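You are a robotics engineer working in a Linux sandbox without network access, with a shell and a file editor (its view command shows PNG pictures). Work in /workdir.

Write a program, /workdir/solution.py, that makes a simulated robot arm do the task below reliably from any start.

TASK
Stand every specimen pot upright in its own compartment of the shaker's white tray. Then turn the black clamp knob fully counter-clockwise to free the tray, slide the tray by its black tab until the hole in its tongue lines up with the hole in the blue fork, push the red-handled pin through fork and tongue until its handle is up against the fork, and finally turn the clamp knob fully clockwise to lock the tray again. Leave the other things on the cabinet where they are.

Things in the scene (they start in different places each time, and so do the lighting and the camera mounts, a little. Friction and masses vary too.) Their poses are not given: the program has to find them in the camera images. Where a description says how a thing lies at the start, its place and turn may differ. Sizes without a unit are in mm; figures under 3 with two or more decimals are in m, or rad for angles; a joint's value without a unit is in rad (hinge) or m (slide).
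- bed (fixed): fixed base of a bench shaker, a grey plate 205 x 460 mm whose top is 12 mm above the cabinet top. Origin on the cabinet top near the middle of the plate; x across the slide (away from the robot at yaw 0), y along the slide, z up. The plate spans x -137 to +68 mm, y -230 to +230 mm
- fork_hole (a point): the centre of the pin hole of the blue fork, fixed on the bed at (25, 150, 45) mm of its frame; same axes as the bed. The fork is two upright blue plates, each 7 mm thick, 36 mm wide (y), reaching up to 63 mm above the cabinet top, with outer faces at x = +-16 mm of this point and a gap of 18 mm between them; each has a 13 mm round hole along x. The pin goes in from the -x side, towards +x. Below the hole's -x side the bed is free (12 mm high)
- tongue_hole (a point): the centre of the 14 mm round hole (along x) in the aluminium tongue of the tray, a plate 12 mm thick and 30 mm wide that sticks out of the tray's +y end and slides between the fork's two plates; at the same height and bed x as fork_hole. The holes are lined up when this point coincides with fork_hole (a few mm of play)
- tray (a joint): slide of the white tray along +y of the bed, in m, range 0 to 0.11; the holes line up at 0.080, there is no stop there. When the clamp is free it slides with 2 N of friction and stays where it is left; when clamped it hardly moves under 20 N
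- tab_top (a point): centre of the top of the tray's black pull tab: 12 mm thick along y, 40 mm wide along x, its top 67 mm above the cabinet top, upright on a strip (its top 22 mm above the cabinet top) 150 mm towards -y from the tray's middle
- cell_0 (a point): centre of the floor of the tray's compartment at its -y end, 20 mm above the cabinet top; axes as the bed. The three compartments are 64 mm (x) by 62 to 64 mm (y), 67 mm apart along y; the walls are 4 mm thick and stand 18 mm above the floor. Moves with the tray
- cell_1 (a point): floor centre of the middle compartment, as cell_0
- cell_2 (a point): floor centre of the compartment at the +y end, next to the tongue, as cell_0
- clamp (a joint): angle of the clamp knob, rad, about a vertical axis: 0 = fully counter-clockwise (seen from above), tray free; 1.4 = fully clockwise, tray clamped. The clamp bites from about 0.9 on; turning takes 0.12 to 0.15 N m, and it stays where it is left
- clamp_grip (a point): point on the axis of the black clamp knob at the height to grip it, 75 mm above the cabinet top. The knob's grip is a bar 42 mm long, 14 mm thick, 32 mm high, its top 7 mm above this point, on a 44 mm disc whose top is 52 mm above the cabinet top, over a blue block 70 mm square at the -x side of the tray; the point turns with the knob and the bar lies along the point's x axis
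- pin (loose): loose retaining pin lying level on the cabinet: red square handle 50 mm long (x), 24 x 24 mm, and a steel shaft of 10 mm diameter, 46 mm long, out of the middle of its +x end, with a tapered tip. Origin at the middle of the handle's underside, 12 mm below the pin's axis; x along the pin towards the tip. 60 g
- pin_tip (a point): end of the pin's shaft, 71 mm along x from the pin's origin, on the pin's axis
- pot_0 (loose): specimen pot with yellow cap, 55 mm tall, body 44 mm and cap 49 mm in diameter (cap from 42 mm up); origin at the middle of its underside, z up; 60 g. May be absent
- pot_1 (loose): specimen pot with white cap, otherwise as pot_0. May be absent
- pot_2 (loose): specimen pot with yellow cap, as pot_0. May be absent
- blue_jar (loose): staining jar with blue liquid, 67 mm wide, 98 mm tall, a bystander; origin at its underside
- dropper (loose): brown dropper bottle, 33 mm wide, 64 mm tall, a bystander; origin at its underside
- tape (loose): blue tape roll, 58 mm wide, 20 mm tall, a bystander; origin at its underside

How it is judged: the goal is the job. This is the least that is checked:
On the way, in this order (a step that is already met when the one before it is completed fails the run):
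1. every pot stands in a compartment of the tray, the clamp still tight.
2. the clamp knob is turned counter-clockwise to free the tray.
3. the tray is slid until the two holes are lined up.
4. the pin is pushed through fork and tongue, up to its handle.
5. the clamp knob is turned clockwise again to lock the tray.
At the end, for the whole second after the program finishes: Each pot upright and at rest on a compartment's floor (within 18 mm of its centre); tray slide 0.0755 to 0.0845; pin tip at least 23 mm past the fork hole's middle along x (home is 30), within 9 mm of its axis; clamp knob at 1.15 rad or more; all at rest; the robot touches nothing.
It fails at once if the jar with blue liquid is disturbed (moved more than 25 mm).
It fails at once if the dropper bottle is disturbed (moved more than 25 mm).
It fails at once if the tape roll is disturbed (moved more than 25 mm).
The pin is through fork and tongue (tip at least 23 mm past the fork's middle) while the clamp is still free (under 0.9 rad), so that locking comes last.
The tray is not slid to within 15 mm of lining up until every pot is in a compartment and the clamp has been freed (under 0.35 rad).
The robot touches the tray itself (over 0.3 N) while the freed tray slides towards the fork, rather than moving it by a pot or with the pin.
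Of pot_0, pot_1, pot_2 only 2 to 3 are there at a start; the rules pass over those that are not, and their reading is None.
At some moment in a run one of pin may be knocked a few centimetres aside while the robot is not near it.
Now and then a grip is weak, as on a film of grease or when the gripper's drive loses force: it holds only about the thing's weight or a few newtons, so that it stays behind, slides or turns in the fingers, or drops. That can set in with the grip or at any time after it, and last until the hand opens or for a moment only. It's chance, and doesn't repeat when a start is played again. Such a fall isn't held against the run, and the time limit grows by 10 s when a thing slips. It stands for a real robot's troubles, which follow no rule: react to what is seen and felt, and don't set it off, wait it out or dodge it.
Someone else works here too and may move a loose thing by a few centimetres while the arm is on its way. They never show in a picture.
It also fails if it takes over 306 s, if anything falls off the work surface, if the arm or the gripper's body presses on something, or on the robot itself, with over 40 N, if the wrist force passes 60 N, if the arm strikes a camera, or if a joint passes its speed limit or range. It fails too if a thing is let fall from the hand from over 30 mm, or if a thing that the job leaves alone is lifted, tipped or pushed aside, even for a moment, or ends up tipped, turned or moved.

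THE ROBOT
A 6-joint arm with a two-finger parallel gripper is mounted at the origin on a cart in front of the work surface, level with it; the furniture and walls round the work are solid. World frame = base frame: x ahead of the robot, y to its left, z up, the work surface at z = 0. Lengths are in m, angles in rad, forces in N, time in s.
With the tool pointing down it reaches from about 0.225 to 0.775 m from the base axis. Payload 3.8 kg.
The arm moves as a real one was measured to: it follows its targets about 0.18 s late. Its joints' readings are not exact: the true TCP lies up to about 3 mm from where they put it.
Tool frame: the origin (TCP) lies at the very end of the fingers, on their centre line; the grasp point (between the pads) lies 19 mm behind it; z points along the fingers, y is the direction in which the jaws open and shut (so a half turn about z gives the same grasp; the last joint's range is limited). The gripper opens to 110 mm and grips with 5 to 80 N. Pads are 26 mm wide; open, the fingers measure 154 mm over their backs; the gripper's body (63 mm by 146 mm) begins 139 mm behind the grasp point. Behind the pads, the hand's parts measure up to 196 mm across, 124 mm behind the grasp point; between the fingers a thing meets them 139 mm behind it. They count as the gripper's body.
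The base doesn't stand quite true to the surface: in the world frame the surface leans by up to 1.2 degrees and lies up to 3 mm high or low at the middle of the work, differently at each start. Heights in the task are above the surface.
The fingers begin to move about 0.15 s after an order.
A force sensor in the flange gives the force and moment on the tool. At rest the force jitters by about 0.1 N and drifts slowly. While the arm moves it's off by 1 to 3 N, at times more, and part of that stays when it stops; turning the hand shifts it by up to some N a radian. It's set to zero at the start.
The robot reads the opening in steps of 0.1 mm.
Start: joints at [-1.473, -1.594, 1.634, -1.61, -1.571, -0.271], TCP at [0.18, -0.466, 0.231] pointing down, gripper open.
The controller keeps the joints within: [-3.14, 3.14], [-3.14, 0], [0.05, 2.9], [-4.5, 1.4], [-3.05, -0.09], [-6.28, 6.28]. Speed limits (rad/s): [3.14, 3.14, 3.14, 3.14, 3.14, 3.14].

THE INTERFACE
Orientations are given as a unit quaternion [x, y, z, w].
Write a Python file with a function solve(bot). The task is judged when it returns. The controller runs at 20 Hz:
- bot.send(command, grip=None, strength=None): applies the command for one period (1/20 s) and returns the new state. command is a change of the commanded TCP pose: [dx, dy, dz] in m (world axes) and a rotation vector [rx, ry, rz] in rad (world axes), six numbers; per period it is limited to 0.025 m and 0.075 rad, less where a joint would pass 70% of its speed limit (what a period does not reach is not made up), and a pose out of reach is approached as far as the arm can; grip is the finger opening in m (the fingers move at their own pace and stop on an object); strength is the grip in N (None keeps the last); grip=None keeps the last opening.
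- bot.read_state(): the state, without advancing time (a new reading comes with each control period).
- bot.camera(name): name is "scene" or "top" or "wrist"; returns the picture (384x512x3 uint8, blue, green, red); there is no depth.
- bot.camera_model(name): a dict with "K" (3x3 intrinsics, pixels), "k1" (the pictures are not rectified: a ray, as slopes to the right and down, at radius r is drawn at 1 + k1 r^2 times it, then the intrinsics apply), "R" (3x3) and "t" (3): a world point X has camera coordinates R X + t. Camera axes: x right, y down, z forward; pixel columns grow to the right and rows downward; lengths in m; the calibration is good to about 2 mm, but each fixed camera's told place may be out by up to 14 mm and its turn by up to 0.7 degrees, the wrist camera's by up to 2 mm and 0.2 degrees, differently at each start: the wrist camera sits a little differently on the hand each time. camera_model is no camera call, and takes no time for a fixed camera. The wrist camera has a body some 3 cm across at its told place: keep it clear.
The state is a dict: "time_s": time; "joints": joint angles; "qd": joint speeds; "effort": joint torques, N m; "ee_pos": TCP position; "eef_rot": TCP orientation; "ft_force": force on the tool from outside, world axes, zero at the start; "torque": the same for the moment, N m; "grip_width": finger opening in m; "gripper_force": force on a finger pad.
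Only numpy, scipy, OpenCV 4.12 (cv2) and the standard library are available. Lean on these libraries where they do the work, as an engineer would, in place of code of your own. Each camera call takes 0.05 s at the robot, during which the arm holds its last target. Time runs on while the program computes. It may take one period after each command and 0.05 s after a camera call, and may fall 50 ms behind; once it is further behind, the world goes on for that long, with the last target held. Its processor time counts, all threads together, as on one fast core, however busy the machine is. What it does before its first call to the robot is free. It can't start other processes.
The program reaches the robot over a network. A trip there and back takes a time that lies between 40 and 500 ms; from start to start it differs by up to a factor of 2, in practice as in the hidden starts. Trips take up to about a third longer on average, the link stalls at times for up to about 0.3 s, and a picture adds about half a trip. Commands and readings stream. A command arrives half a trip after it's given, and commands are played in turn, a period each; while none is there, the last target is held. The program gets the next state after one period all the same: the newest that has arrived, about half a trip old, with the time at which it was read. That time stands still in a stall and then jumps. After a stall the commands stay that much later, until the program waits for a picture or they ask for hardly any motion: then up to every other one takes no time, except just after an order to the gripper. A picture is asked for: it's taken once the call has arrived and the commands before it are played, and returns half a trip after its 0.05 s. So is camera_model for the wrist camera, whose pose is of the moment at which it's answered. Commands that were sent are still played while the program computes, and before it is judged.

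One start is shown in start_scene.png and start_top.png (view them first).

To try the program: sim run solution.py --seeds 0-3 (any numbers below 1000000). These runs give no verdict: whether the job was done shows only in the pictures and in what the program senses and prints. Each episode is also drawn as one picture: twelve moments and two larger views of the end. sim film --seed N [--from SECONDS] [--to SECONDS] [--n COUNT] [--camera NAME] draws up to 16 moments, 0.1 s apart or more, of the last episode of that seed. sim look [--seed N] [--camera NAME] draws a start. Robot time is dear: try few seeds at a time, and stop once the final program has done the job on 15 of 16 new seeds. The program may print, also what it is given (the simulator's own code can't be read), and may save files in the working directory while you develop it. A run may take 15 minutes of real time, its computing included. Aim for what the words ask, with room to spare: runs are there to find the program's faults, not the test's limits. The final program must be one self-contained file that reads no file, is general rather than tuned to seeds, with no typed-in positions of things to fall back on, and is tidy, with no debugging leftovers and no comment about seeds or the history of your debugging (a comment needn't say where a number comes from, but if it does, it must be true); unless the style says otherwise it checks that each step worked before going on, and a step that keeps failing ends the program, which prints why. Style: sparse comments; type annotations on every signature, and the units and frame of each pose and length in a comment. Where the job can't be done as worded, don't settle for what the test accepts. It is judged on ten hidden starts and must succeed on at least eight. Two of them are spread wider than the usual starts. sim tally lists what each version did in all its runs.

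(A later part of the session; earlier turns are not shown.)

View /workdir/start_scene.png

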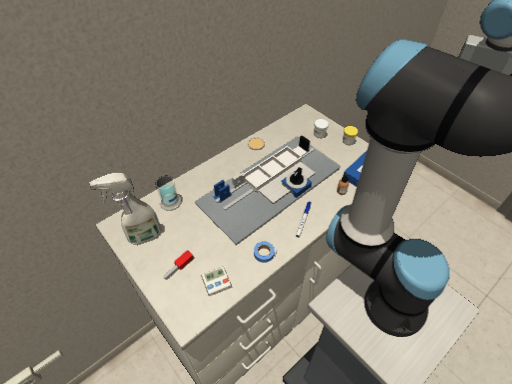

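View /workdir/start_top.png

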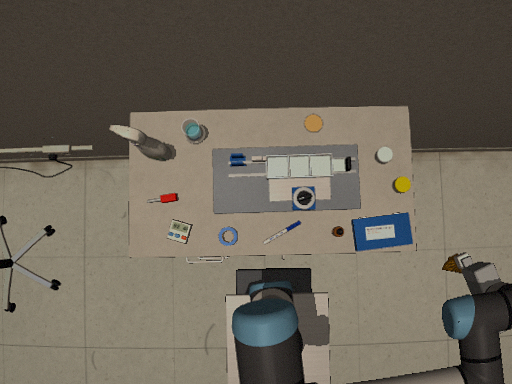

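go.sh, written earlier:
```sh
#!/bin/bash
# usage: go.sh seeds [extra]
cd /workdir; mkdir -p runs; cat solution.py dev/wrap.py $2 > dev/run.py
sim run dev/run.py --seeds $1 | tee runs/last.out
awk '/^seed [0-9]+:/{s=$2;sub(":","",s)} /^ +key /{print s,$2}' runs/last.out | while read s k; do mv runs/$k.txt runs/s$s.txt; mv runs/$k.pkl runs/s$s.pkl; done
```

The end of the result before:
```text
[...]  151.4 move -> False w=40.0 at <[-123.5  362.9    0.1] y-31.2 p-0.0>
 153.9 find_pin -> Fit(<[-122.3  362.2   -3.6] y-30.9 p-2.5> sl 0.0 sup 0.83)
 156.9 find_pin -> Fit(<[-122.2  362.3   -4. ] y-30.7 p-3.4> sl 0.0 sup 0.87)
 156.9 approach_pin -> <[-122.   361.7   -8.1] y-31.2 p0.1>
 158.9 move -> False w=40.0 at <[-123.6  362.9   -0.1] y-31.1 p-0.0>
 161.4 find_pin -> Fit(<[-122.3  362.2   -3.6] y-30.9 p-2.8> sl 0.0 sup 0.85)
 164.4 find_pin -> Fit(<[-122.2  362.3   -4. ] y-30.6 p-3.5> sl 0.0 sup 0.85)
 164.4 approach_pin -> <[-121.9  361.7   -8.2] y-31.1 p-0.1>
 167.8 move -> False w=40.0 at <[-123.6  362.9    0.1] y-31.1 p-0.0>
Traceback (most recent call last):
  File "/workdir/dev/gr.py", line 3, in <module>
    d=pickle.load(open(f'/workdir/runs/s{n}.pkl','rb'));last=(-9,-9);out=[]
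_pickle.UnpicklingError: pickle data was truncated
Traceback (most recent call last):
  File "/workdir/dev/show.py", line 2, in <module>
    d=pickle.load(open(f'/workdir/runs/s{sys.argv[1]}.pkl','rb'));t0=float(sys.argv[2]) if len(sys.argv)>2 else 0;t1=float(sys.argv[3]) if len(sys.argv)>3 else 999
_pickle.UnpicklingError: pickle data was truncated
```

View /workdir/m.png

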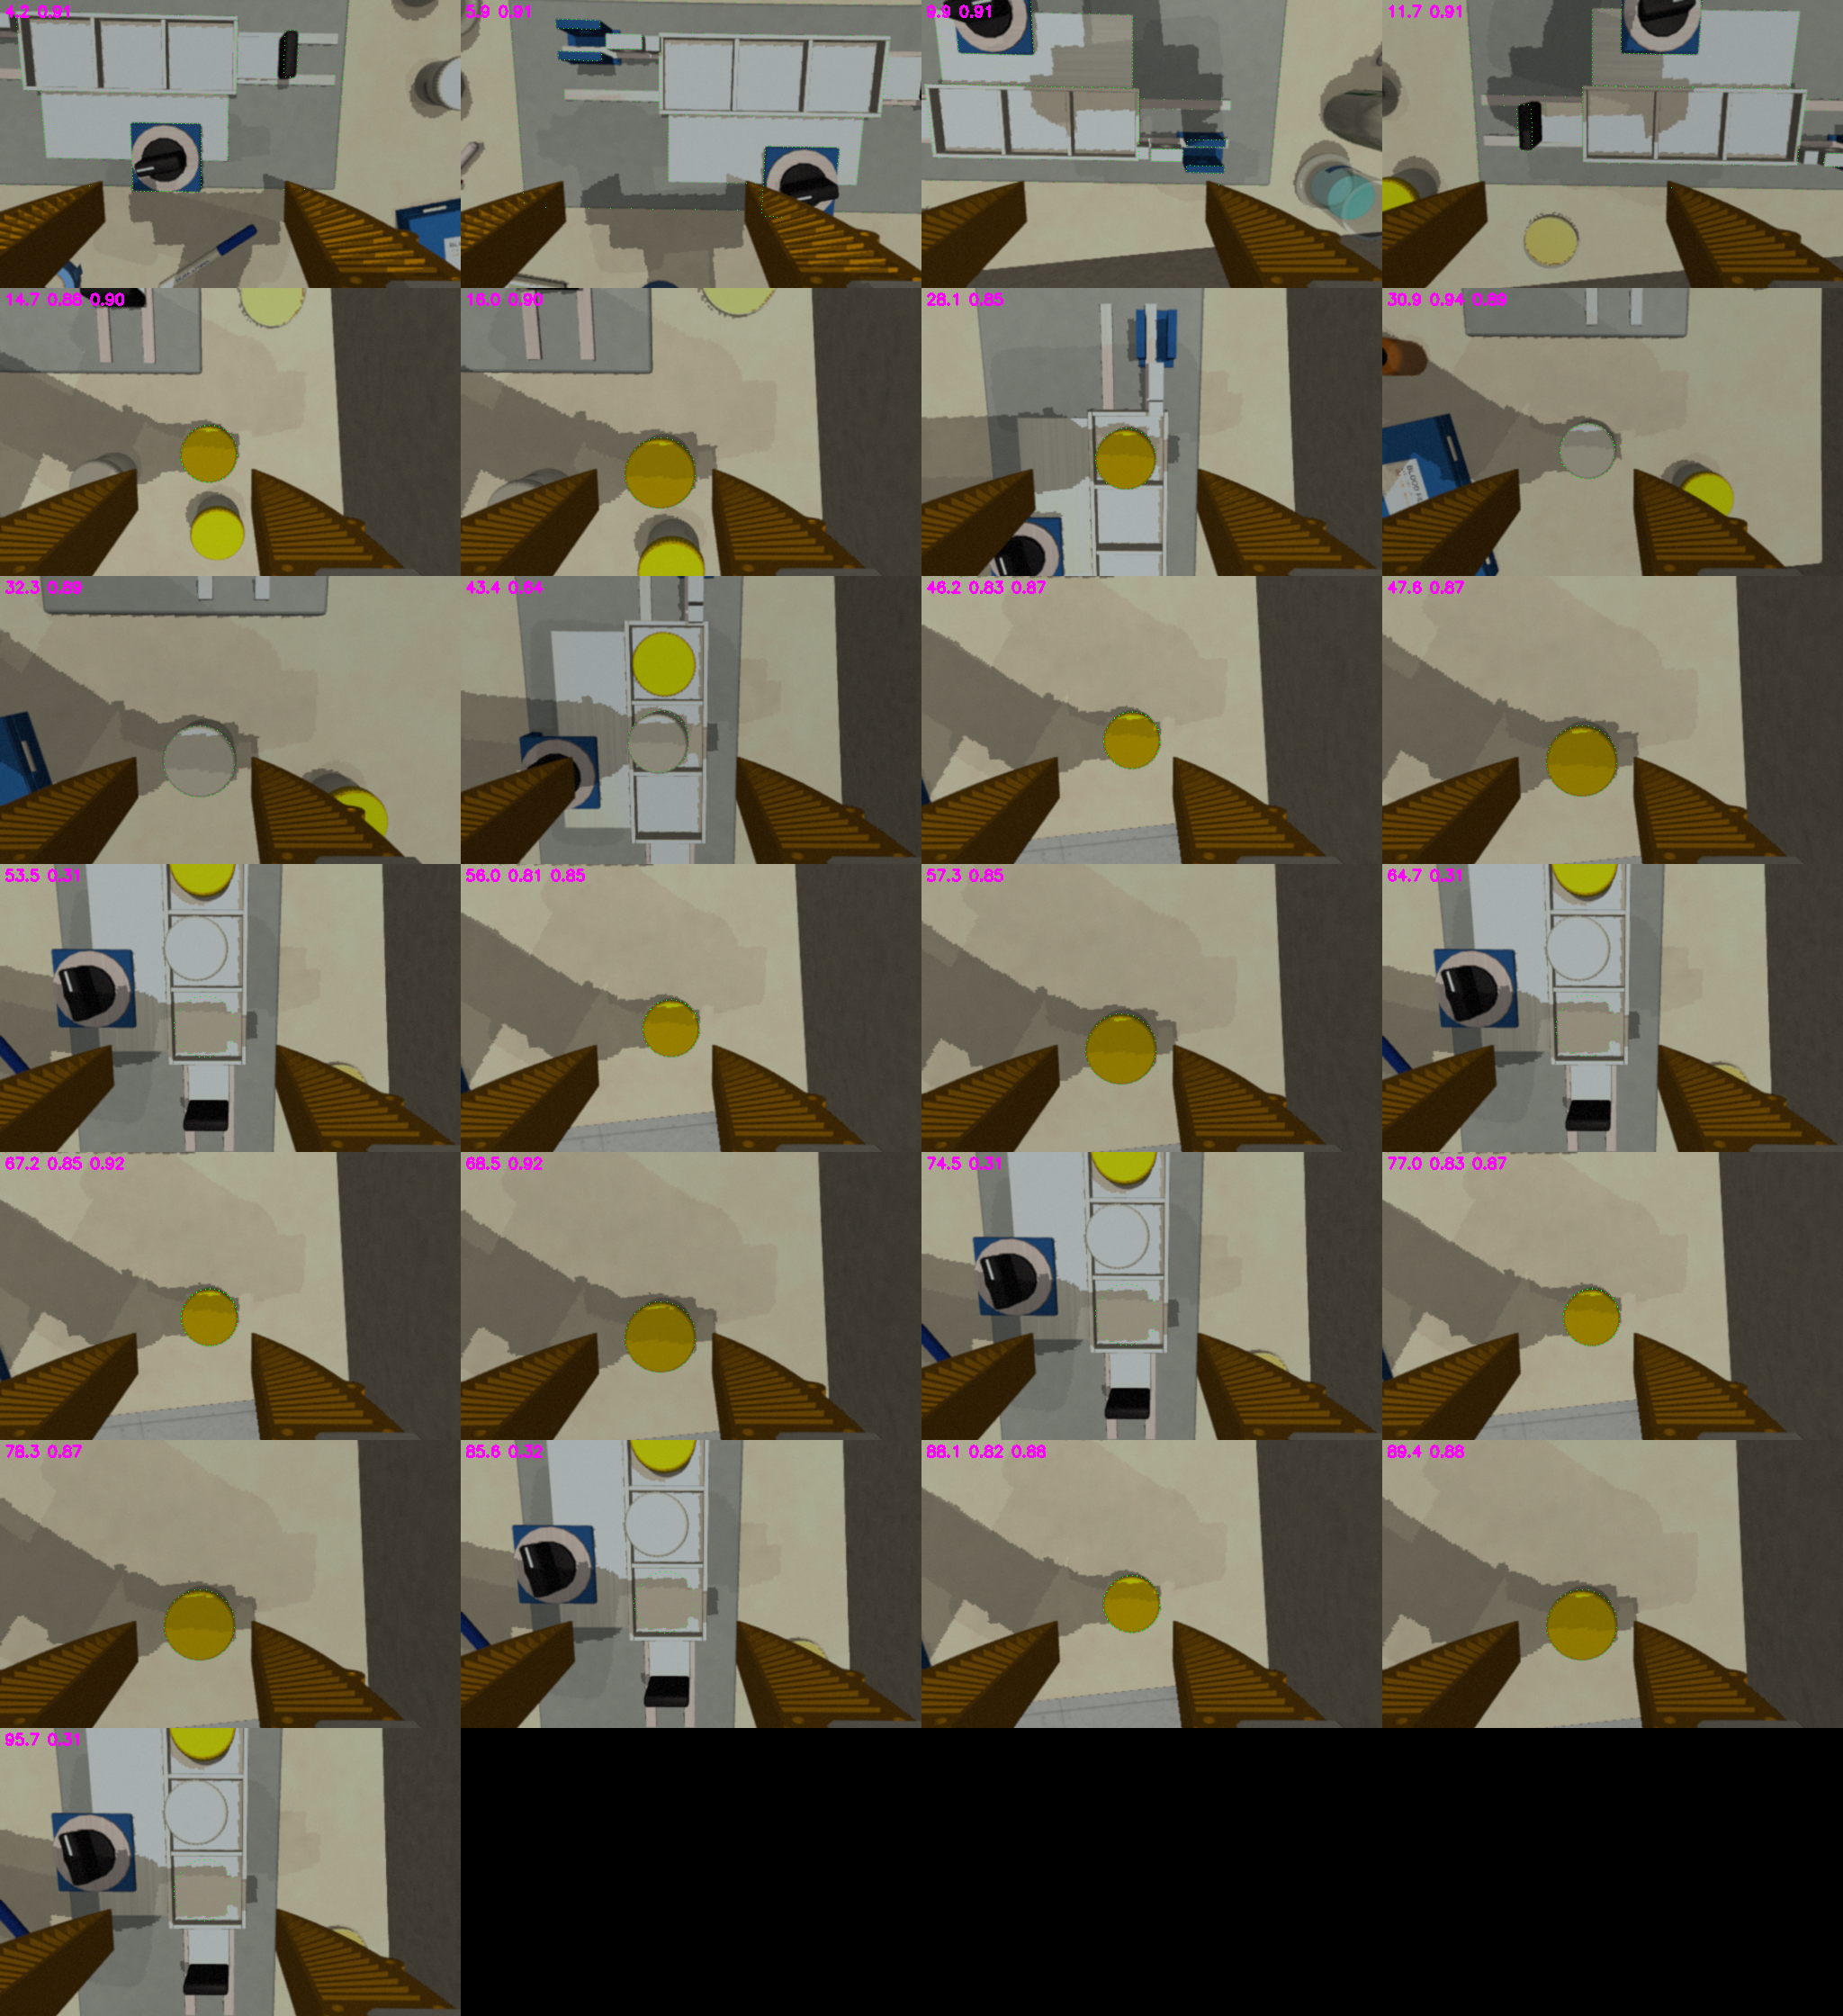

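```bash
cd /workdir; python3 - <<'E'
s=open('solution.py').read()
s=s.replace("(0.005, 0.005, 0.001, 0, 0.03, 0.1)","(0.005, 0.005, 0, 0, 0, 0.1)").replace("(0.003, 0.003, 0.004, 0, 0.05, 0.03)","(0.003, 0.003, 0, 0, 0, 0.03)")
open('solution.py','w').write(s)
s=open('dev/wrap.py').read()
s=s.replace("pics=b.pics","pics=[(t,n,cv2.imencode('.png',i)[1]) for t,n,i in b.pics if n!='wrist']").replace("image=np.clip(v.image,0,255).astype(np.float16))","image=cv2.imencode('.png',np.clip(v.image+.5,0,255).astype(np.uint8))[1],clear=cv2.imencode('.png',v.clear)[1])").replace("w.project(e)))","w.project(e).astype('f4')))")
open('dev/wrap.py','w').write(s)
s=open('dev/show.py').read()
s=s.replace("np.uint8(v['image'])","cv2.imdecode(v['image'],1)")
open('dev/show.py','w').write(s)
E
dev/go.sh 6; cat runs/s6.txt | tail -n +30; python3 dev/gr.py 6; python3 dev/show.py 6 60
```

View /workdir/m.png

```text
seed 6: ran (250.92 s, 6.77 s of it while the program computed)
  peaks (forces smoothed over 0.04 s; joint_speed as a share of its limit): {'wrist_N': 42.99, 'joint_speed': 0.35}; upsets: ['pin knocked at 8.0 s']
  printed:
    Stopped: the pin does not go through fork and tongue
    key 0.021901
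seed 6 drawn, picture: /workdir/pics/film_30_6.png
1 run
  55.8 move -> False w=45.1 at <[  0.3 -83.9  47.7] y-90.0 p-0.0>
  56.1 place_pot -> None
  58.5 find_caps -> [[  0.  -82.8  20. ]]
  58.5 cell_filled -> True
  58.5 find_caps -> [[ 2. 50.  0.]]
  63.0 sight -> [[-100.   -50.6    0. ], -0.0162]
  63.0 knob_angle -> 1.3575
  65.8 grasp -> True w=12.4 at <[-100.   -50.6   58. ] y102.2 p0.0>
  72.4 sight -> [[-99.8 -50.1   0. ], -0.0166]
  72.4 knob_angle -> -0.0011
  72.4 turn_knob -> None
  74.1 match_tray -> -0.0150
  74.1 sight -> [[  -0.1 -164.9   44. ], -0.0168]
  76.9 grasp -> True w=10.3 at <[  -0.1 -166.7   44. ] y-180.0 p0.0>
  82.7 sight -> [[ 24.9 150.2  45. ], 0.0190]
  82.7 tray_shortfall -> 0.0010
  86.5 search_pin -> <[-126.  366.    0.] y150.0 p-0.0>
  90.3 find_pin -> Fit(<[-122.8  363.     0. ] y-31.2 p-0.0> sl 0.0 sup 0.83)
  93.3 find_pin -> Fit(<[-122.8  363.1    0. ] y-31.1 p-0.0> sl 0.0 sup 0.84)
  93.3 approach_pin -> <[-122.7  363.     0. ] y-31.2 p-0.0>
  95.7 grasp -> True w=22.2 at <[-124.5  364.1    5. ] y-31.2 p-0.0>
 103.2 stage_pin -> <[-85. 165.  12.] y0.0 p-0.0>
 108.6 find_pin -> Fit(<[-86.7 164.4  12. ] y-0.3 p-0.0> sl 0.0 sup 0.77)
 111.6 find_pin -> Fit(<[-87.  164.6  12. ] y-0.2 p-0.0> sl 0.0 sup 0.73)
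 111.6 approach_pin -> <[-86.9 164.5  12. ] y-0.2 p-0.0>
 114.0 grasp -> True w=22.1 at <[-88.9 164.5  17. ] y179.8 p0.0>
 115.5 sight -> [[ 25.4 150.2  45. ], 0.0191]
 121.0 thread_pin -> <[-16. 150.  33.] y0.0 p-0.0>
 123.4 find_pin -> Fit(<[-20.9 149.4  33. ] y0.5 p-0.0> sl 0.0 sup 0.58)
 126.4 find_pin -> Fit(<[-20.9 149.5  33. ] y0.9 p-0.0> sl 0.0 sup 0.51)
 126.4 approach_pin -> <[-20.9 149.4  33. ] y0.7 p-0.0>
 128.7 grasp -> True w=21.8 at <[-23.  149.4  38. ] y-179.2 p-0.0>
 129.6 move -> False w=21.8 at <[-22.4 149.7  37.8] y-179.2 p-0.1>
 132.0 find_pin -> Fit(<[-20.6 149.3  33. ] y0.6 p-0.0> sl 0.0 sup 0.56)
 135.0 find_pin -> Fit(<[-21.  149.4  33. ] y1.1 p-0.0> sl 0.0 sup 0.51)
 135.0 approach_pin -> <[-20.8 149.3  33. ] y1.0 p-0.0>
 137.7 grasp -> False w=23.9 at <[-22.8 149.3  38. ] y-179.0 p0.0>
 140.1 find_pin -> Fit(<[-20.  149.8  33. ] y0.1 p-0.0> sl 0.0 sup 0.66)
 143.0 find_pin -> Fit(<[-21. 150.  33.] y0.3 p-0.0> sl 0.0 sup 0.50)
 143.0 approach_pin -> <[-20.2 149.9  33. ] y0.2 p-0.0>
 145.7 grasp -> False w=23.5 at <[-22.2 149.9  38. ] y-179.8 p0.0>
 148.1 find_pin -> Fit(<[-22.6 150.8  12. ] y1.0 p-0.0> sl 0.0 sup 0.64)
 151.1 find_pin -> Fit(<[-22.5 151.6  12. ] y1.3 p-0.0> sl 0.0 sup 0.58)
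 151.1 approach_pin -> <[-22.4 150.9  12. ] y0.9 p-0.0>
 153.2 move -> False w=40.0 at <[-24.1 151.4  20. ] y-179.1 p0.1>
 155.3 find_pin -> Fit(<[-22.6 150.1  12. ] y-0.1 p-0.0> sl 0.0 sup 0.77)
 158.3 find_pin -> Fit(<[-24.1 150.8  12. ] y0.1 p-0.0> sl 0.0 sup 0.64)
 158.3 approach_pin -> <[-23.1 150.5  12. ] y-0.0 p-0.0>
 161.8 grasp -> True w=22.5 at <[-25.1 150.4  17. ] y180.0 p-0.0>
 163.8 sight -> [[ 25.2 150.3  45. ], 0.0189]
 168.7 move -> False w=22.5 at <[-41.5 149.   37.8] y-180.0 p-0.3>
 174.5 move -> False w=22.5 at <[-26.4 150.2  32.9] y180.0 p-0.2>
 174.5 thread_pin -> <[-23.1 150.5  12. ] y-0.0 p-0.0>
 176.9 find_pin -> Fit(<[-24.1 151.   12. ] y-0.3 p-0.0> sl 0.0 sup 0.57)
 179.8 find_pin -> Fit(<[-24.7 152.1  12. ] y-0.7 p-0.0> sl 0.0 sup 0.65)
 179.8 approach_pin -> <[-24.3 151.7  12. ] y-0.8 p-0.0>
 182.4 grasp -> True w=22.5 at <[-26.4 151.7  16.9] y179.2 p-0.0>
 184.2 sight -> [[ 25.2 150.3  45. ], 0.0186]
 189.2 move -> False w=22.5 at <[-40.9 148.9  34.7] y-180.0 p-0.3>
 194.8 move -> False w=22.5 at <[-29.2 150.6  31.5] y179.2 p-0.5>
 194.8 thread_pin -> <[-24.3 151.7  12. ] y-0.8 p-0.0>
 197.2 find_pin -> Fit(<[-27.5 151.6  12. ] y-1.4 p-0.0> sl 0.0 sup 0.58)
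 200.2 find_pin -> Fit(<[-20.5 148.6  33. ] y177.9 p-0.0> sl 0.0 sup 0.49)
 205.6 find_pin -> Fit(<[-19.1 148.2  12. ] y0.4 p-0.0> sl 0.0 sup 0.57)
 211.0 find_pin -> Fit(<[-28.9 152.6  12. ] y-1.6 p-0.0> sl 0.0 sup 0.50)
 213.8 find_pin -> Fit(<[-28.  152.7  12. ] y-1.8 p-0.0> sl 0.0 sup 0.57)
 213.8 approach_pin -> <[-28.3 152.7  12. ] y-1.5 p-0.0>
 216.2 grasp -> True w=22.5 at <[-30.4 152.7  16.9] y178.5 p-0.0>
 218.0 sight -> [[ 25.1 150.3  45. ], 0.0188]
 222.8 move -> False w=22.5 at <[-44.1 149.3  36.1] y-180.0 p-0.3>
 228.6 move -> False w=22.5 at <[-32.1 151.2  31.7] y178.4 p-0.4>
 228.6 thread_pin -> <[-28.3 152.7  12. ] y-1.5 p-0.0>
 231.1 find_pin -> Fit(<[-23.5 148.1  33. ] y0.7 p-0.0> sl 0.0 sup 0.59)
 234.0 find_pin -> Fit(<[-22.3 148.1  33. ] y-179.7 p-0.0> sl 0.0 sup 0.56)
 239.4 find_pin -> Fit(<[-23.7 148.4  33. ] y-0.3 p-0.0> sl 0.0 sup 0.47)
 244.8 find_pin -> Fit(<[-22.3 148.1  33. ] y0.6 p-0.0> sl 0.0 sup 0.59)
 244.8 approach_pin -> <[-23.2 148.2  33. ] y0.5 p-0.0>
 247.2 grasp -> True w=22.9 at <[-25.2 148.2  38. ] y-179.5 p0.0>
 248.7 move -> False w=22.9 at <[-17.6 148.6  37.8] y-179.5 p-0.1>
6 17.87:45.7/14.9 25.12:48.7/0.2
 33.59:47.1/1.9 33.64:45.5/15.0 40.59:52.3/0.0
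 49.10:47.1/0.7 49.15:45.1/15.0 56.00:51.9/0.0
 65.51:12.4/20.1 70.41:19.7/0.0
 76.64:10.3/20.0 79.74:17.2/0.0
 95.36:22.2/20.0 103.46:22.8/11.5 103.51:32.3/0.0
 113.71:22.1/20.0 116.45:22.6/13.3 116.50:23.0/9.8 121.30:29.8/0.0
 121.65:46.8/0.3 121.70:60.7/0.0
 121.75:66.8/0.3 121.80:68.9/0.1
 128.44:21.8/20.0 129.84:28.6/0.0
 137.11:21.8/20.0 137.31:22.9/7.9 137.36:23.7/2.1 137.91:30.4/0.0
 145.12:21.8/20.0 145.32:23.2/6.8 145.92:30.1/0.0
 152.54:40.0/1.0 152.64:40.0/4.0 152.99:40.0/1.3 153.54:46.8/5.3 153.59:60.4/15.6 153.64:66.1/17.2 153.69:68.2/16.0 153.74:69.1/12.9 153.79:69.6/7.5 153.84:69.7/4.5 153.89:70.0/0.0
 159.88:40.0/1.5 161.48:33.1/0.0
 161.53:22.5/20.0 174.78:29.4/0.0
 175.18:60.6/4.1 175.22:66.7/7.5 175.28:68.7/5.9 175.32:69.6/0.0
 181.51:40.0/0.5 182.01:33.1/0.0
 182.05:22.5/20.3 195.10:29.4/0.0
 195.50:60.6/2.7 195.55:66.7/6.5 195.60:68.7/6.4 195.65:69.6/0.0
 215.94:22.5/19.9 228.83:23.2/10.6 228.88:31.0/0.0
 229.28:51.6/0.4 229.33:63.3/3.1 229.38:67.6/5.0 229.43:69.1/3.5 229.48:69.7/0.0
 246.93:22.9/19.0 248.98:29.8/0.0
```

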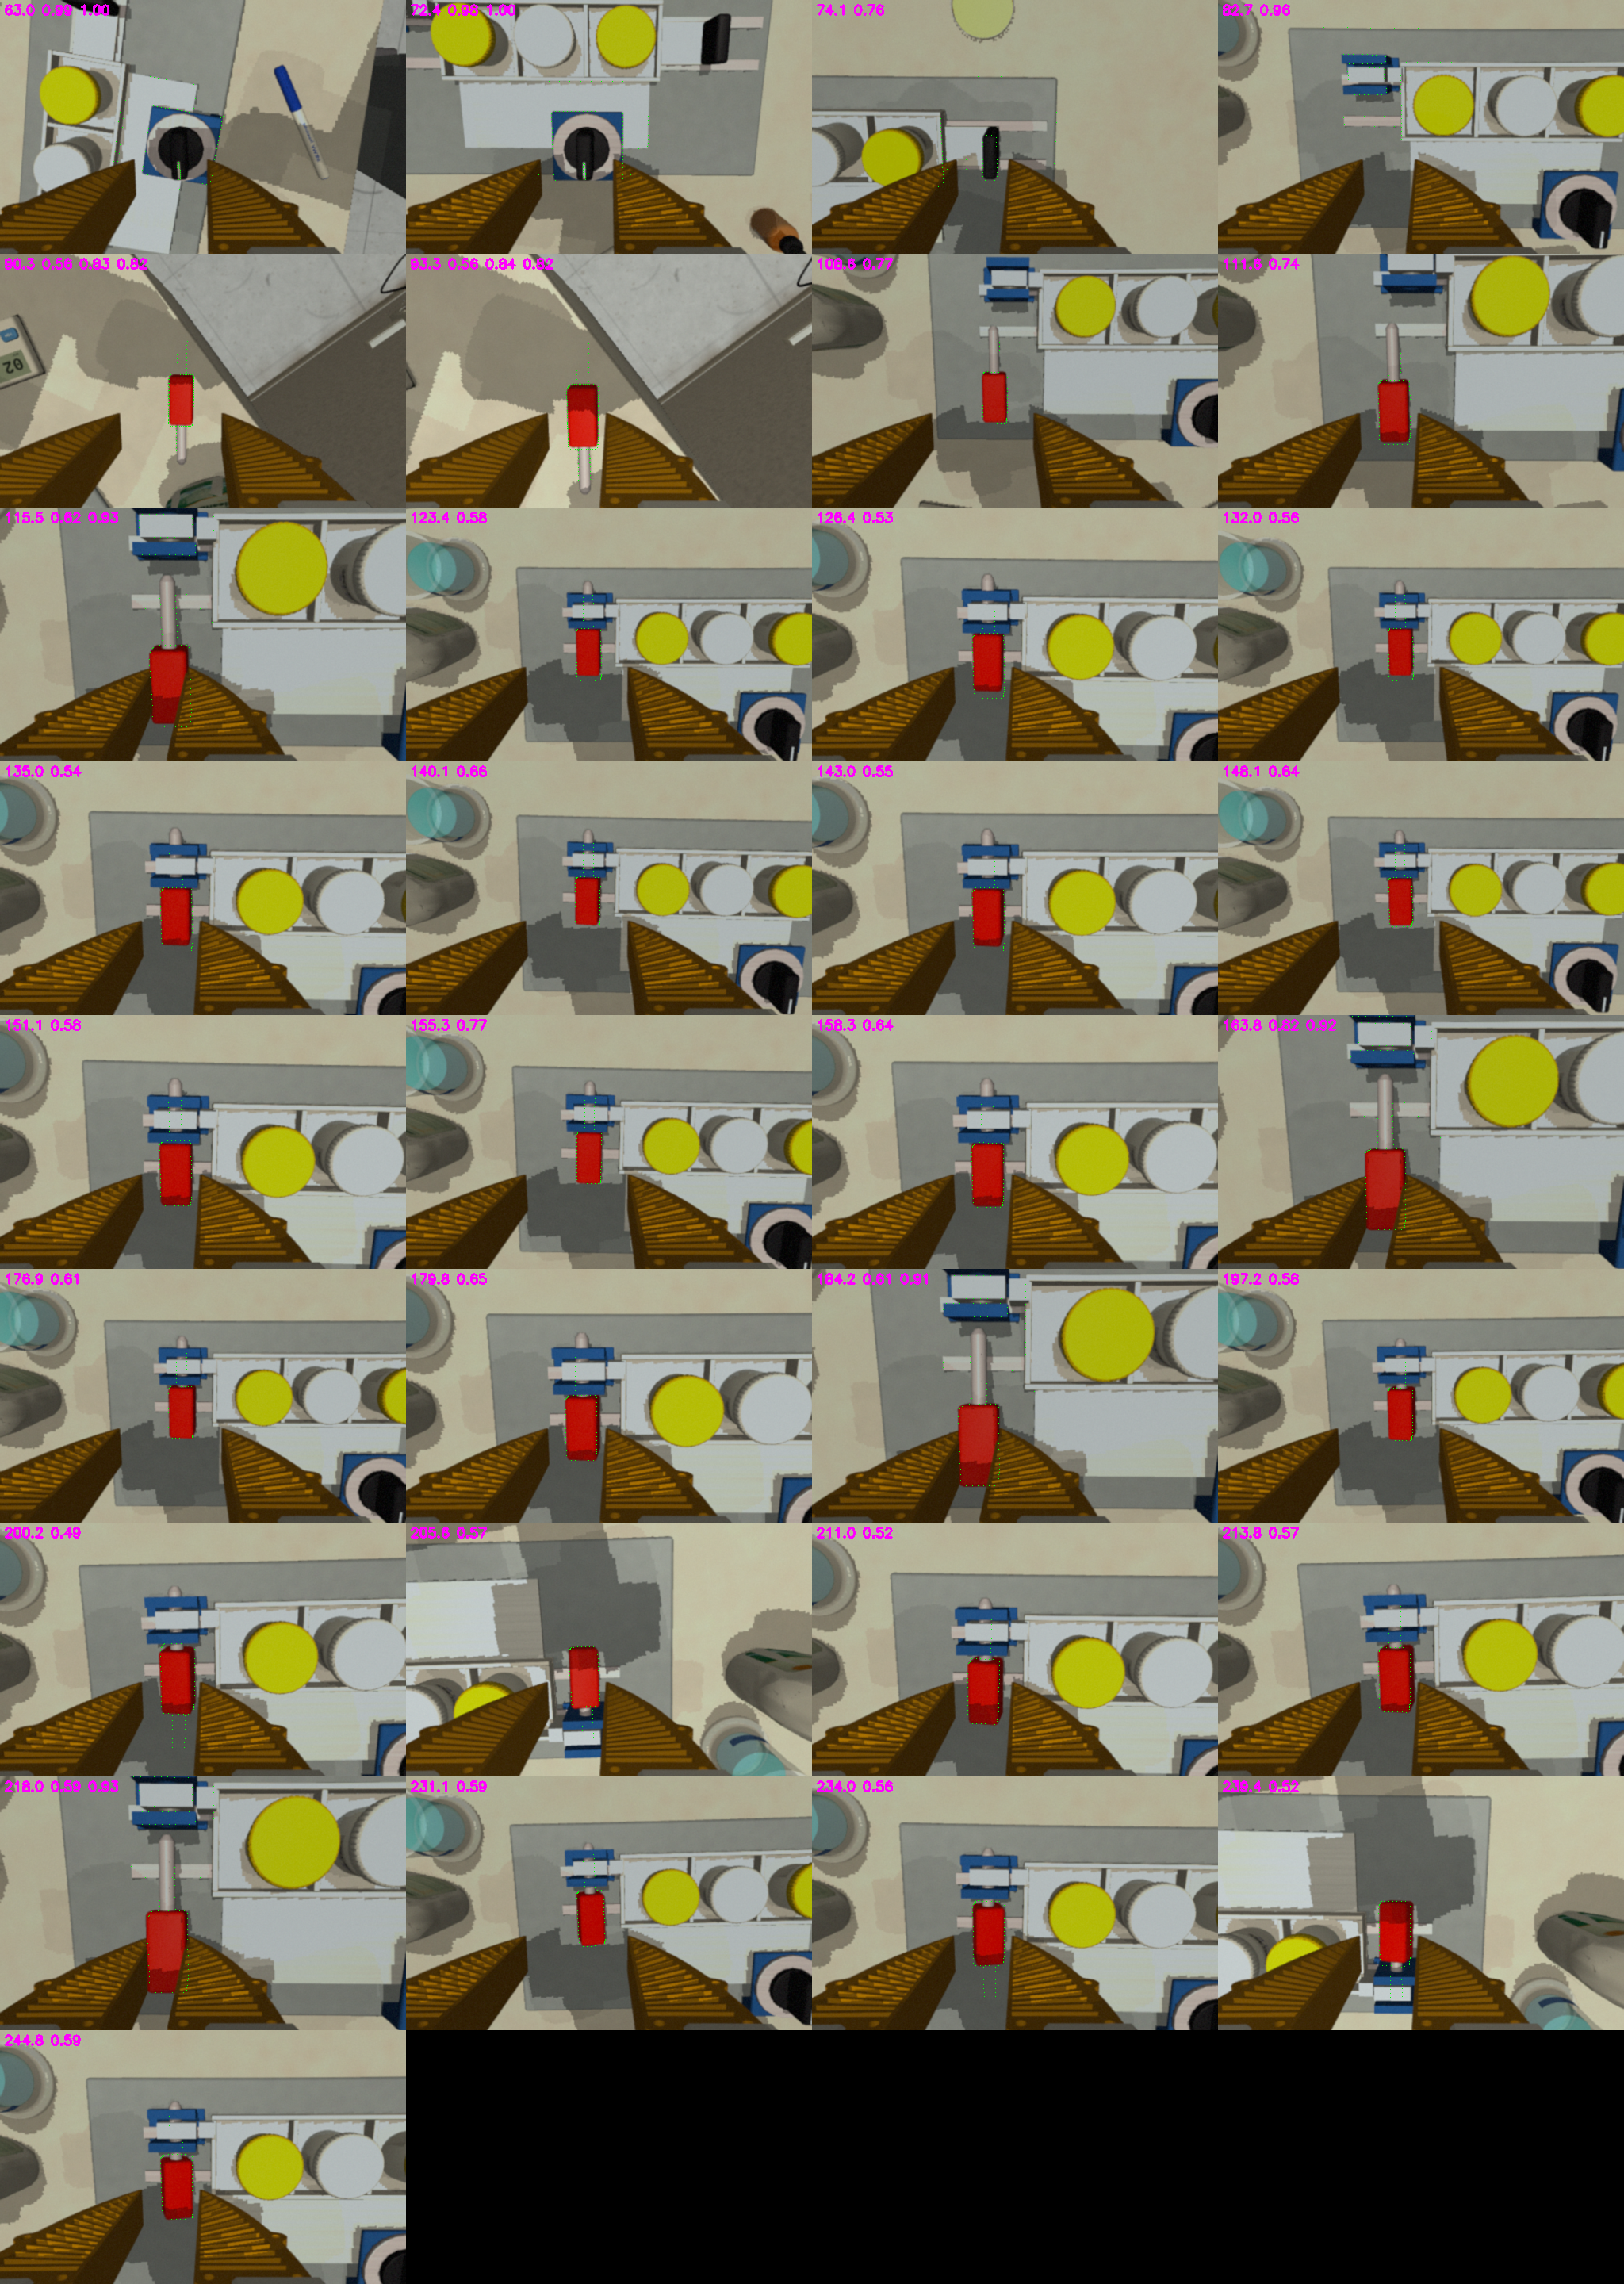

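```bash
cd /workdir; python3 dev/tr.py 6 115.4 121.5 3; python3 dev/tr.py 6 65.3 70.8 5;python3 dev/tr.py 6 76.5 80 5; python3 dev/tr.py 6 128.3 130 2; python3 - <<'E'
import pickle,cv2,numpy as np
d=pickle.load(open('runs/s6.pkl','rb'));ims=[]
for t,i,v,f,p in d['views']:
    if min(abs(t-x) for x in (93.3,111.6,115.5,126.4,205.6,108.6))<.1:
        im=cv2.resize(cv2.imdecode(v['image'],1)[40:310,160:290],None,fx=3.6,fy=3.6,interpolation=cv2.INTER_CUBIC)
        fs=[x for x in d['fits'] if x[1]==i and len(x[3])]
        for q in (fs[0] if abs(t-115.5)<.1 else max(fs,key=lambda x:x[2]))[3]: cv2.circle(im,tuple(((q-(160,40)+.5)*3.6).astype(int)),1,(0,255,0),-1)
        ims.append(im)
cv2.imwrite('m.png',np.vstack([np.hstack(ims[:3]),np.hstack(ims[3:])]))
E
```

View /workdir/m.png

```text
115.55 [-76.1 150.0  37.9] 180.0 F [-4.7 -0.7 -0.5] Tz 0.13 w 22.1 g 20.0
115.70 [-76.0 150.0  37.9] -180.0 F [-4.7 -0.8 -0.4] Tz 0.10 w 22.1 g 20.0
115.85 [-76.0 149.6  37.9] -180.0 F [-4.5 -0.9 -0.2] Tz 0.11 w 22.1 g 20.0
116.00 [-76.0 149.5  37.9] -180.0 F [-4.6 -0.9 -0.5] Tz 0.11 w 22.1 g 20.0
116.15 [-74.8 149.5  38.0] -180.0 F [-4.5 -1.0 -0.4] Tz 0.11 w 22.1 g 20.0
116.30 [-72.7 149.5  37.9] -180.0 F [-4.4 -1.1 -1.0] Tz 0.11 w 22.1 g 20.0
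116.45 [-70.5 149.5  37.9] -180.0 F [-4.1 -0.8 -0.8] Tz 0.10 w 22.6 g 13.3
116.60 [-68.3 149.5  37.9] 180.0 F [-4.3 -1.1 -0.7] Tz 0.09 w 23.2 g 9.3
116.74 [-66.2 149.5  37.9] -180.0 F [-5.0 -0.7 -0.9] Tz 0.13 w 23.2 g 9.3
116.90 [-63.8 149.5  37.9] -180.0 F [-4.4 -1.0 -0.3] Tz 0.09 w 23.2 g 9.3
117.05 [-61.6 149.5  37.9] 180.0 F [-4.9 -1.2 -0.9] Tz 0.12 w 23.2 g 9.3
117.20 [-59.3 149.5  37.9] -180.0 F [-4.7 -1.3 -0.6] Tz 0.13 w 23.2 g 9.3
117.35 [-57.1 149.5  37.9] -180.0 F [-5.0 -1.0 -1.3] Tz 0.11 w 23.2 g 9.3
117.50 [-54.9 149.5  37.9] -180.0 F [-4.8 -0.8 -0.4] Tz 0.12 w 23.2 g 9.3
117.65 [-52.6 149.5  37.9] -180.0 F [-5.1 -1.0 -0.1] Tz 0.11 w 23.2 g 9.3
117.79 [-50.5 149.6  37.9] -180.0 F [-4.7 -0.9 -0.6] Tz 0.12 w 23.2 g 9.3
117.95 [-48.1 149.6  37.9] -180.0 F [-4.5 -0.8 -0.8] Tz 0.12 w 23.2 g 9.3
118.10 [-45.9 149.6  37.9] 180.0 F [-5.0 -1.2 -0.6] Tz 0.13 w 23.2 g 9.3
118.25 [-43.6 149.6  37.9] 180.0 F [-5.1 -1.2 -0.4] Tz 0.12 w 23.2 g 9.3
118.40 [-41.4 149.6  37.9] -180.0 F [-4.9 -0.9 -0.1] Tz 0.11 w 23.2 g 9.3
118.54 [-39.3 149.6  37.9] -180.0 F [-4.5 -1.1 -0.8] Tz 0.09 w 23.2 g 9.3
118.70 [-36.9 149.6  37.9] -180.0 F [-4.4 -1.3 -0.3] Tz 0.11 w 23.2 g 9.3
118.85 [-34.7 149.6  37.9] -180.0 F [-4.5 -1.1 -0.5] Tz 0.12 w 23.2 g 9.3
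119.00 [-32.4 149.6  37.9] -180.0 F [-4.7 -1.0 -0.5] Tz 0.10 w 23.2 g 9.3
119.15 [-30.5 149.6  37.9] 180.0 F [-4.6 -1.4 -0.4] Tz 0.12 w 23.2 g 9.3
119.30 [-29.9 149.6  37.9] 180.0 F [-4.9 -1.1 -0.3] Tz 0.11 w 23.2 g 9.3
119.45 [-29.7 149.6  37.9] -180.0 F [-4.9 -1.2 -0.5] Tz 0.11 w 23.2 g 9.3
119.60 [-28.9 149.6  37.9] -180.0 F [-4.9 -1.3 -0.7] Tz 0.11 w 23.2 g 9.3
119.75 [-27.5 149.6  37.9] -180.0 F [-5.3 -0.8 -0.7] Tz 0.12 w 23.2 g 9.3
119.90 [-26.1 149.6  37.9] -180.0 F [-5.2 -1.2 -0.3] Tz 0.11 w 23.2 g 9.3
120.05 [-24.6 149.6  37.9] -180.0 F [-5.1 -0.9 -0.3] Tz 0.13 w 23.2 g 9.3
120.20 [-23.1 149.6  37.9] -180.0 F [-5.3 -1.1 -0.2] Tz 0.12 w 23.2 g 9.3
120.35 [-21.7 149.6  37.8] -180.0 F [-5.2 -1.4 -0.5] Tz 0.12 w 23.2 g 9.3
120.50 [-20.2 149.6  37.8] -180.0 F [-4.5 -1.1 -0.3] Tz 0.12 w 23.2 g 9.3
120.65 [-18.8 149.6  37.8] -180.0 F [-6.1 -0.7 -0.3] Tz 0.11 w 23.0 g 9.3
120.80 [-17.3 149.6  37.8] -180.0 F [-5.7 -0.7 -0.2] Tz 0.11 w 23.0 g 9.3
120.95 [-16.3 149.7  37.8] -180.0 F [-5.8 -0.8 -0.3] Tz 0.12 w 23.0 g 9.3
121.10 [-16.1 149.7  37.8] -180.0 F [-5.7 -0.8  0.3] Tz 0.10 w 23.0 g 9.3
121.25 [-16.0 149.7  37.8] -180.0 F [-5.6 -1.2 -0.2] Tz 0.10 w 23.0 g 9.3
121.40 [-15.9 149.6  37.9] -180.0 F [-4.7 -1.3 -0.0] Tz 0.12 w 38.8 g 0.0
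65.31 [-100.0  -50.6   58.0] 102.2 F [ 0.9 -0.4  0.3] Tz 0.01 w 50.0 g 0.0
65.56 [-100.1  -50.6   58.0] 102.2 F [-0.1 -0.4  0.9] Tz -0.00 w 12.4 g 20.0
65.81 [-100.0  -50.6   58.0] 102.2 F [ 0.2 -0.4  0.8] Tz -0.01 w 12.4 g 20.0
66.06 [-100.0  -50.6   58.0] 102.3 F [ 0.2 -0.5  0.8] Tz -0.04 w 12.4 g 20.0
66.31 [-100.0  -50.6   58.0] 104.6 F [-0.3  0.0  0.9] Tz -0.12 w 12.4 g 20.1
66.56 [-100.0  -50.5   58.0] 111.5 F [0.7 0.5 0.0] Tz -0.13 w 12.4 g 20.1
66.81 [-99.9 -50.5  58.0] 120.0 F [ 0.6  0.9 -0.5] Tz -0.12 w 12.4 g 20.1
67.06 [-99.9 -50.5  58.0] 128.6 F [ 1.1  0.8 -0.8] Tz -0.12 w 12.6 g 20.1
67.31 [-99.8 -50.4  58.0] 137.1 F [ 0.6  1.4 -0.9] Tz -0.12 w 12.6 g 20.1
67.56 [-99.8 -50.4  58.0] 145.7 F [ 0.6  2.5 -2.1] Tz -0.09 w 12.6 g 20.1
67.81 [-99.7 -50.3  58.0] 154.3 F [ 0.1  2.7 -1.4] Tz -0.09 w 12.6 g 20.1
68.06 [-99.7 -50.2  58.0] 162.9 F [ 0.4  3.1 -1.8] Tz -0.09 w 12.6 g 20.1
68.31 [-99.7 -50.2  58.0] 171.5 F [-0.9  3.0 -1.6] Tz -0.06 w 12.6 g 20.1
68.56 [-99.7 -50.1  58.0] 179.2 F [-1.4  2.9 -2.6] Tz -0.05 w 12.6 g 20.1
68.81 [-99.7 -50.1  58.0] -177.6 F [-2.1  3.0 -1.0] Tz -0.28 w 12.8 g 20.3
69.06 [-99.7 -50.1  58.0] -177.2 F [-1.5  3.1 -1.3] Tz -0.33 w 12.8 g 20.3
69.31 [-99.7 -50.1  58.0] -177.1 F [-1.9  3.2 -1.2] Tz -0.36 w 12.8 g 20.3
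69.56 [-99.7 -50.1  58.0] -177.1 F [-1.8  2.6 -1.5] Tz -0.35 w 12.8 g 20.3
69.81 [-99.7 -50.1  58.0] -177.1 F [-1.7  3.2 -1.4] Tz -0.34 w 12.8 g 20.3
70.06 [-99.7 -50.1  58.0] -177.1 F [-1.8  3.1 -1.5] Tz -0.35 w 12.8 g 20.3
70.31 [-99.7 -50.1  58.0] -177.1 F [-1.8  2.9 -1.5] Tz -0.34 w 12.8 g 20.3
70.56 [-100.0  -50.6   58.0] -177.1 F [-4.5 -1.0  0.3] Tz 0.08 w 48.3 g 0.0
76.54 [  -0.1 -166.7   44.0] -180.0 F [-4.3 -1.1  0.2] Tz 0.12 w 29.1 g 0.0
76.79 [  -0.1 -166.7   44.0] -180.0 F [-5.0 -0.4  0.5] Tz 0.09 w 10.3 g 20.0
77.04 [  -0.1 -166.7   44.0] -180.0 F [-4.7 -0.6  0.7] Tz 0.09 w 10.3 g 20.0
77.29 [  -0.0 -163.6   44.0] 180.0 F [-4.1 -3.6 -0.3] Tz 0.10 w 10.3 g 20.0
77.54 [  -0.0 -154.7   44.0] 180.0 F [-5.0 -3.7  0.0] Tz 0.08 w 10.3 g 20.0
77.79 [  -0.1 -145.0   44.1] 180.0 F [-4.6 -2.9  0.6] Tz 0.10 w 10.3 g 20.0
78.04 [  -0.1 -135.4   44.1] 180.0 F [-5.1 -4.0  1.2] Tz 0.07 w 10.3 g 20.0
78.29 [  -0.1 -130.6   44.1] 180.0 F [-5.3 -3.8  1.1] Tz 0.09 w 10.3 g 20.0
78.54 [  -0.1 -130.2   44.1] 180.0 F [-4.9 -3.8  1.0] Tz 0.10 w 10.3 g 20.0
78.79 [  -0.1 -130.2   44.1] 180.0 F [-5.0 -3.8  0.9] Tz 0.09 w 10.3 g 20.0
79.04 [  -0.1 -130.2   44.1] 180.0 F [-5.0 -3.4  1.3] Tz 0.08 w 10.3 g 20.0
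79.29 [  -0.1 -130.2   44.1] 180.0 F [-5.0 -3.5  1.2] Tz 0.09 w 10.3 g 20.0
79.54 [  -0.1 -130.2   44.1] 180.0 F [-5.0 -3.8  1.0] Tz 0.11 w 10.3 g 20.0
79.79 [  -0.1 -129.9   44.0] 180.0 F [-4.2 -1.2  0.0] Tz 0.07 w 29.1 g 0.0
128.34 [-23.0 149.4  38.0] -179.3 F [-4.9 -1.5 -0.0] Tz 0.12 w 40.0 g 0.0
128.44 [-23.0 149.4  38.0] -179.3 F [-5.0 -1.1  0.5] Tz 0.12 w 21.8 g 20.0
128.54 [-23.0 149.4  38.0] -179.2 F [-4.9 -1.4  0.6] Tz 0.11 w 21.8 g 20.0
128.64 [-23.0 149.4  38.0] -179.2 F [-5.2 -1.3  0.3] Tz 0.10 w 21.8 g 20.0
128.74 [-23.0 149.4  38.0] -179.2 F [-4.8 -1.0  0.3] Tz 0.13 w 21.8 g 20.0
128.84 [-23.0 149.4  38.0] -179.2 F [-5.0 -1.0  0.4] Tz 0.12 w 21.8 g 20.0
128.93 [-22.8 149.4  38.0] -179.3 F [-6.1 -1.2  0.9] Tz 0.11 w 21.8 g 20.0
129.04 [-22.5 149.5  37.9] -179.2 F [-10.3  -1.5   2.8] Tz 0.07 w 21.8 g 20.0
129.14 [-22.2 149.6  37.7] -179.2 F [-15.0  -1.2   4.9] Tz 0.06 w 21.8 g 20.0
129.24 [-21.9 149.6  37.6] -179.2 F [-20.0  -1.6   6.7] Tz 0.06 w 21.8 g 20.0
129.34 [-21.9 149.7  37.5] -179.2 F [-19.5  -1.8   7.1] Tz 0.05 w 21.8 g 20.0
129.44 [-22.2 149.7  37.6] -179.2 F [-14.4  -1.0   4.5] Tz 0.08 w 21.8 g 20.0
129.54 [-22.4 149.7  37.7] -179.2 F [-9.2 -1.2  2.1] Tz 0.09 w 21.8 g 20.0
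129.64 [-22.5 149.7  37.8] -179.2 F [-7.6 -1.0  1.3] Tz 0.09 w 21.8 g 20.0
129.74 [-22.5 149.6  37.8] -179.2 F [-6.9 -0.8  1.4] Tz 0.08 w 21.8 g 20.0
129.84 [-22.5 149.6  37.8] -179.2 F [-4.9 -1.4 -0.4] Tz 0.10 w 28.6 g 0.0
129.94 [-22.4 149.5  37.8] -179.2 F [-4.7 -1.3  0.1] Tz 0.11 w 38.6 g 0.0
```

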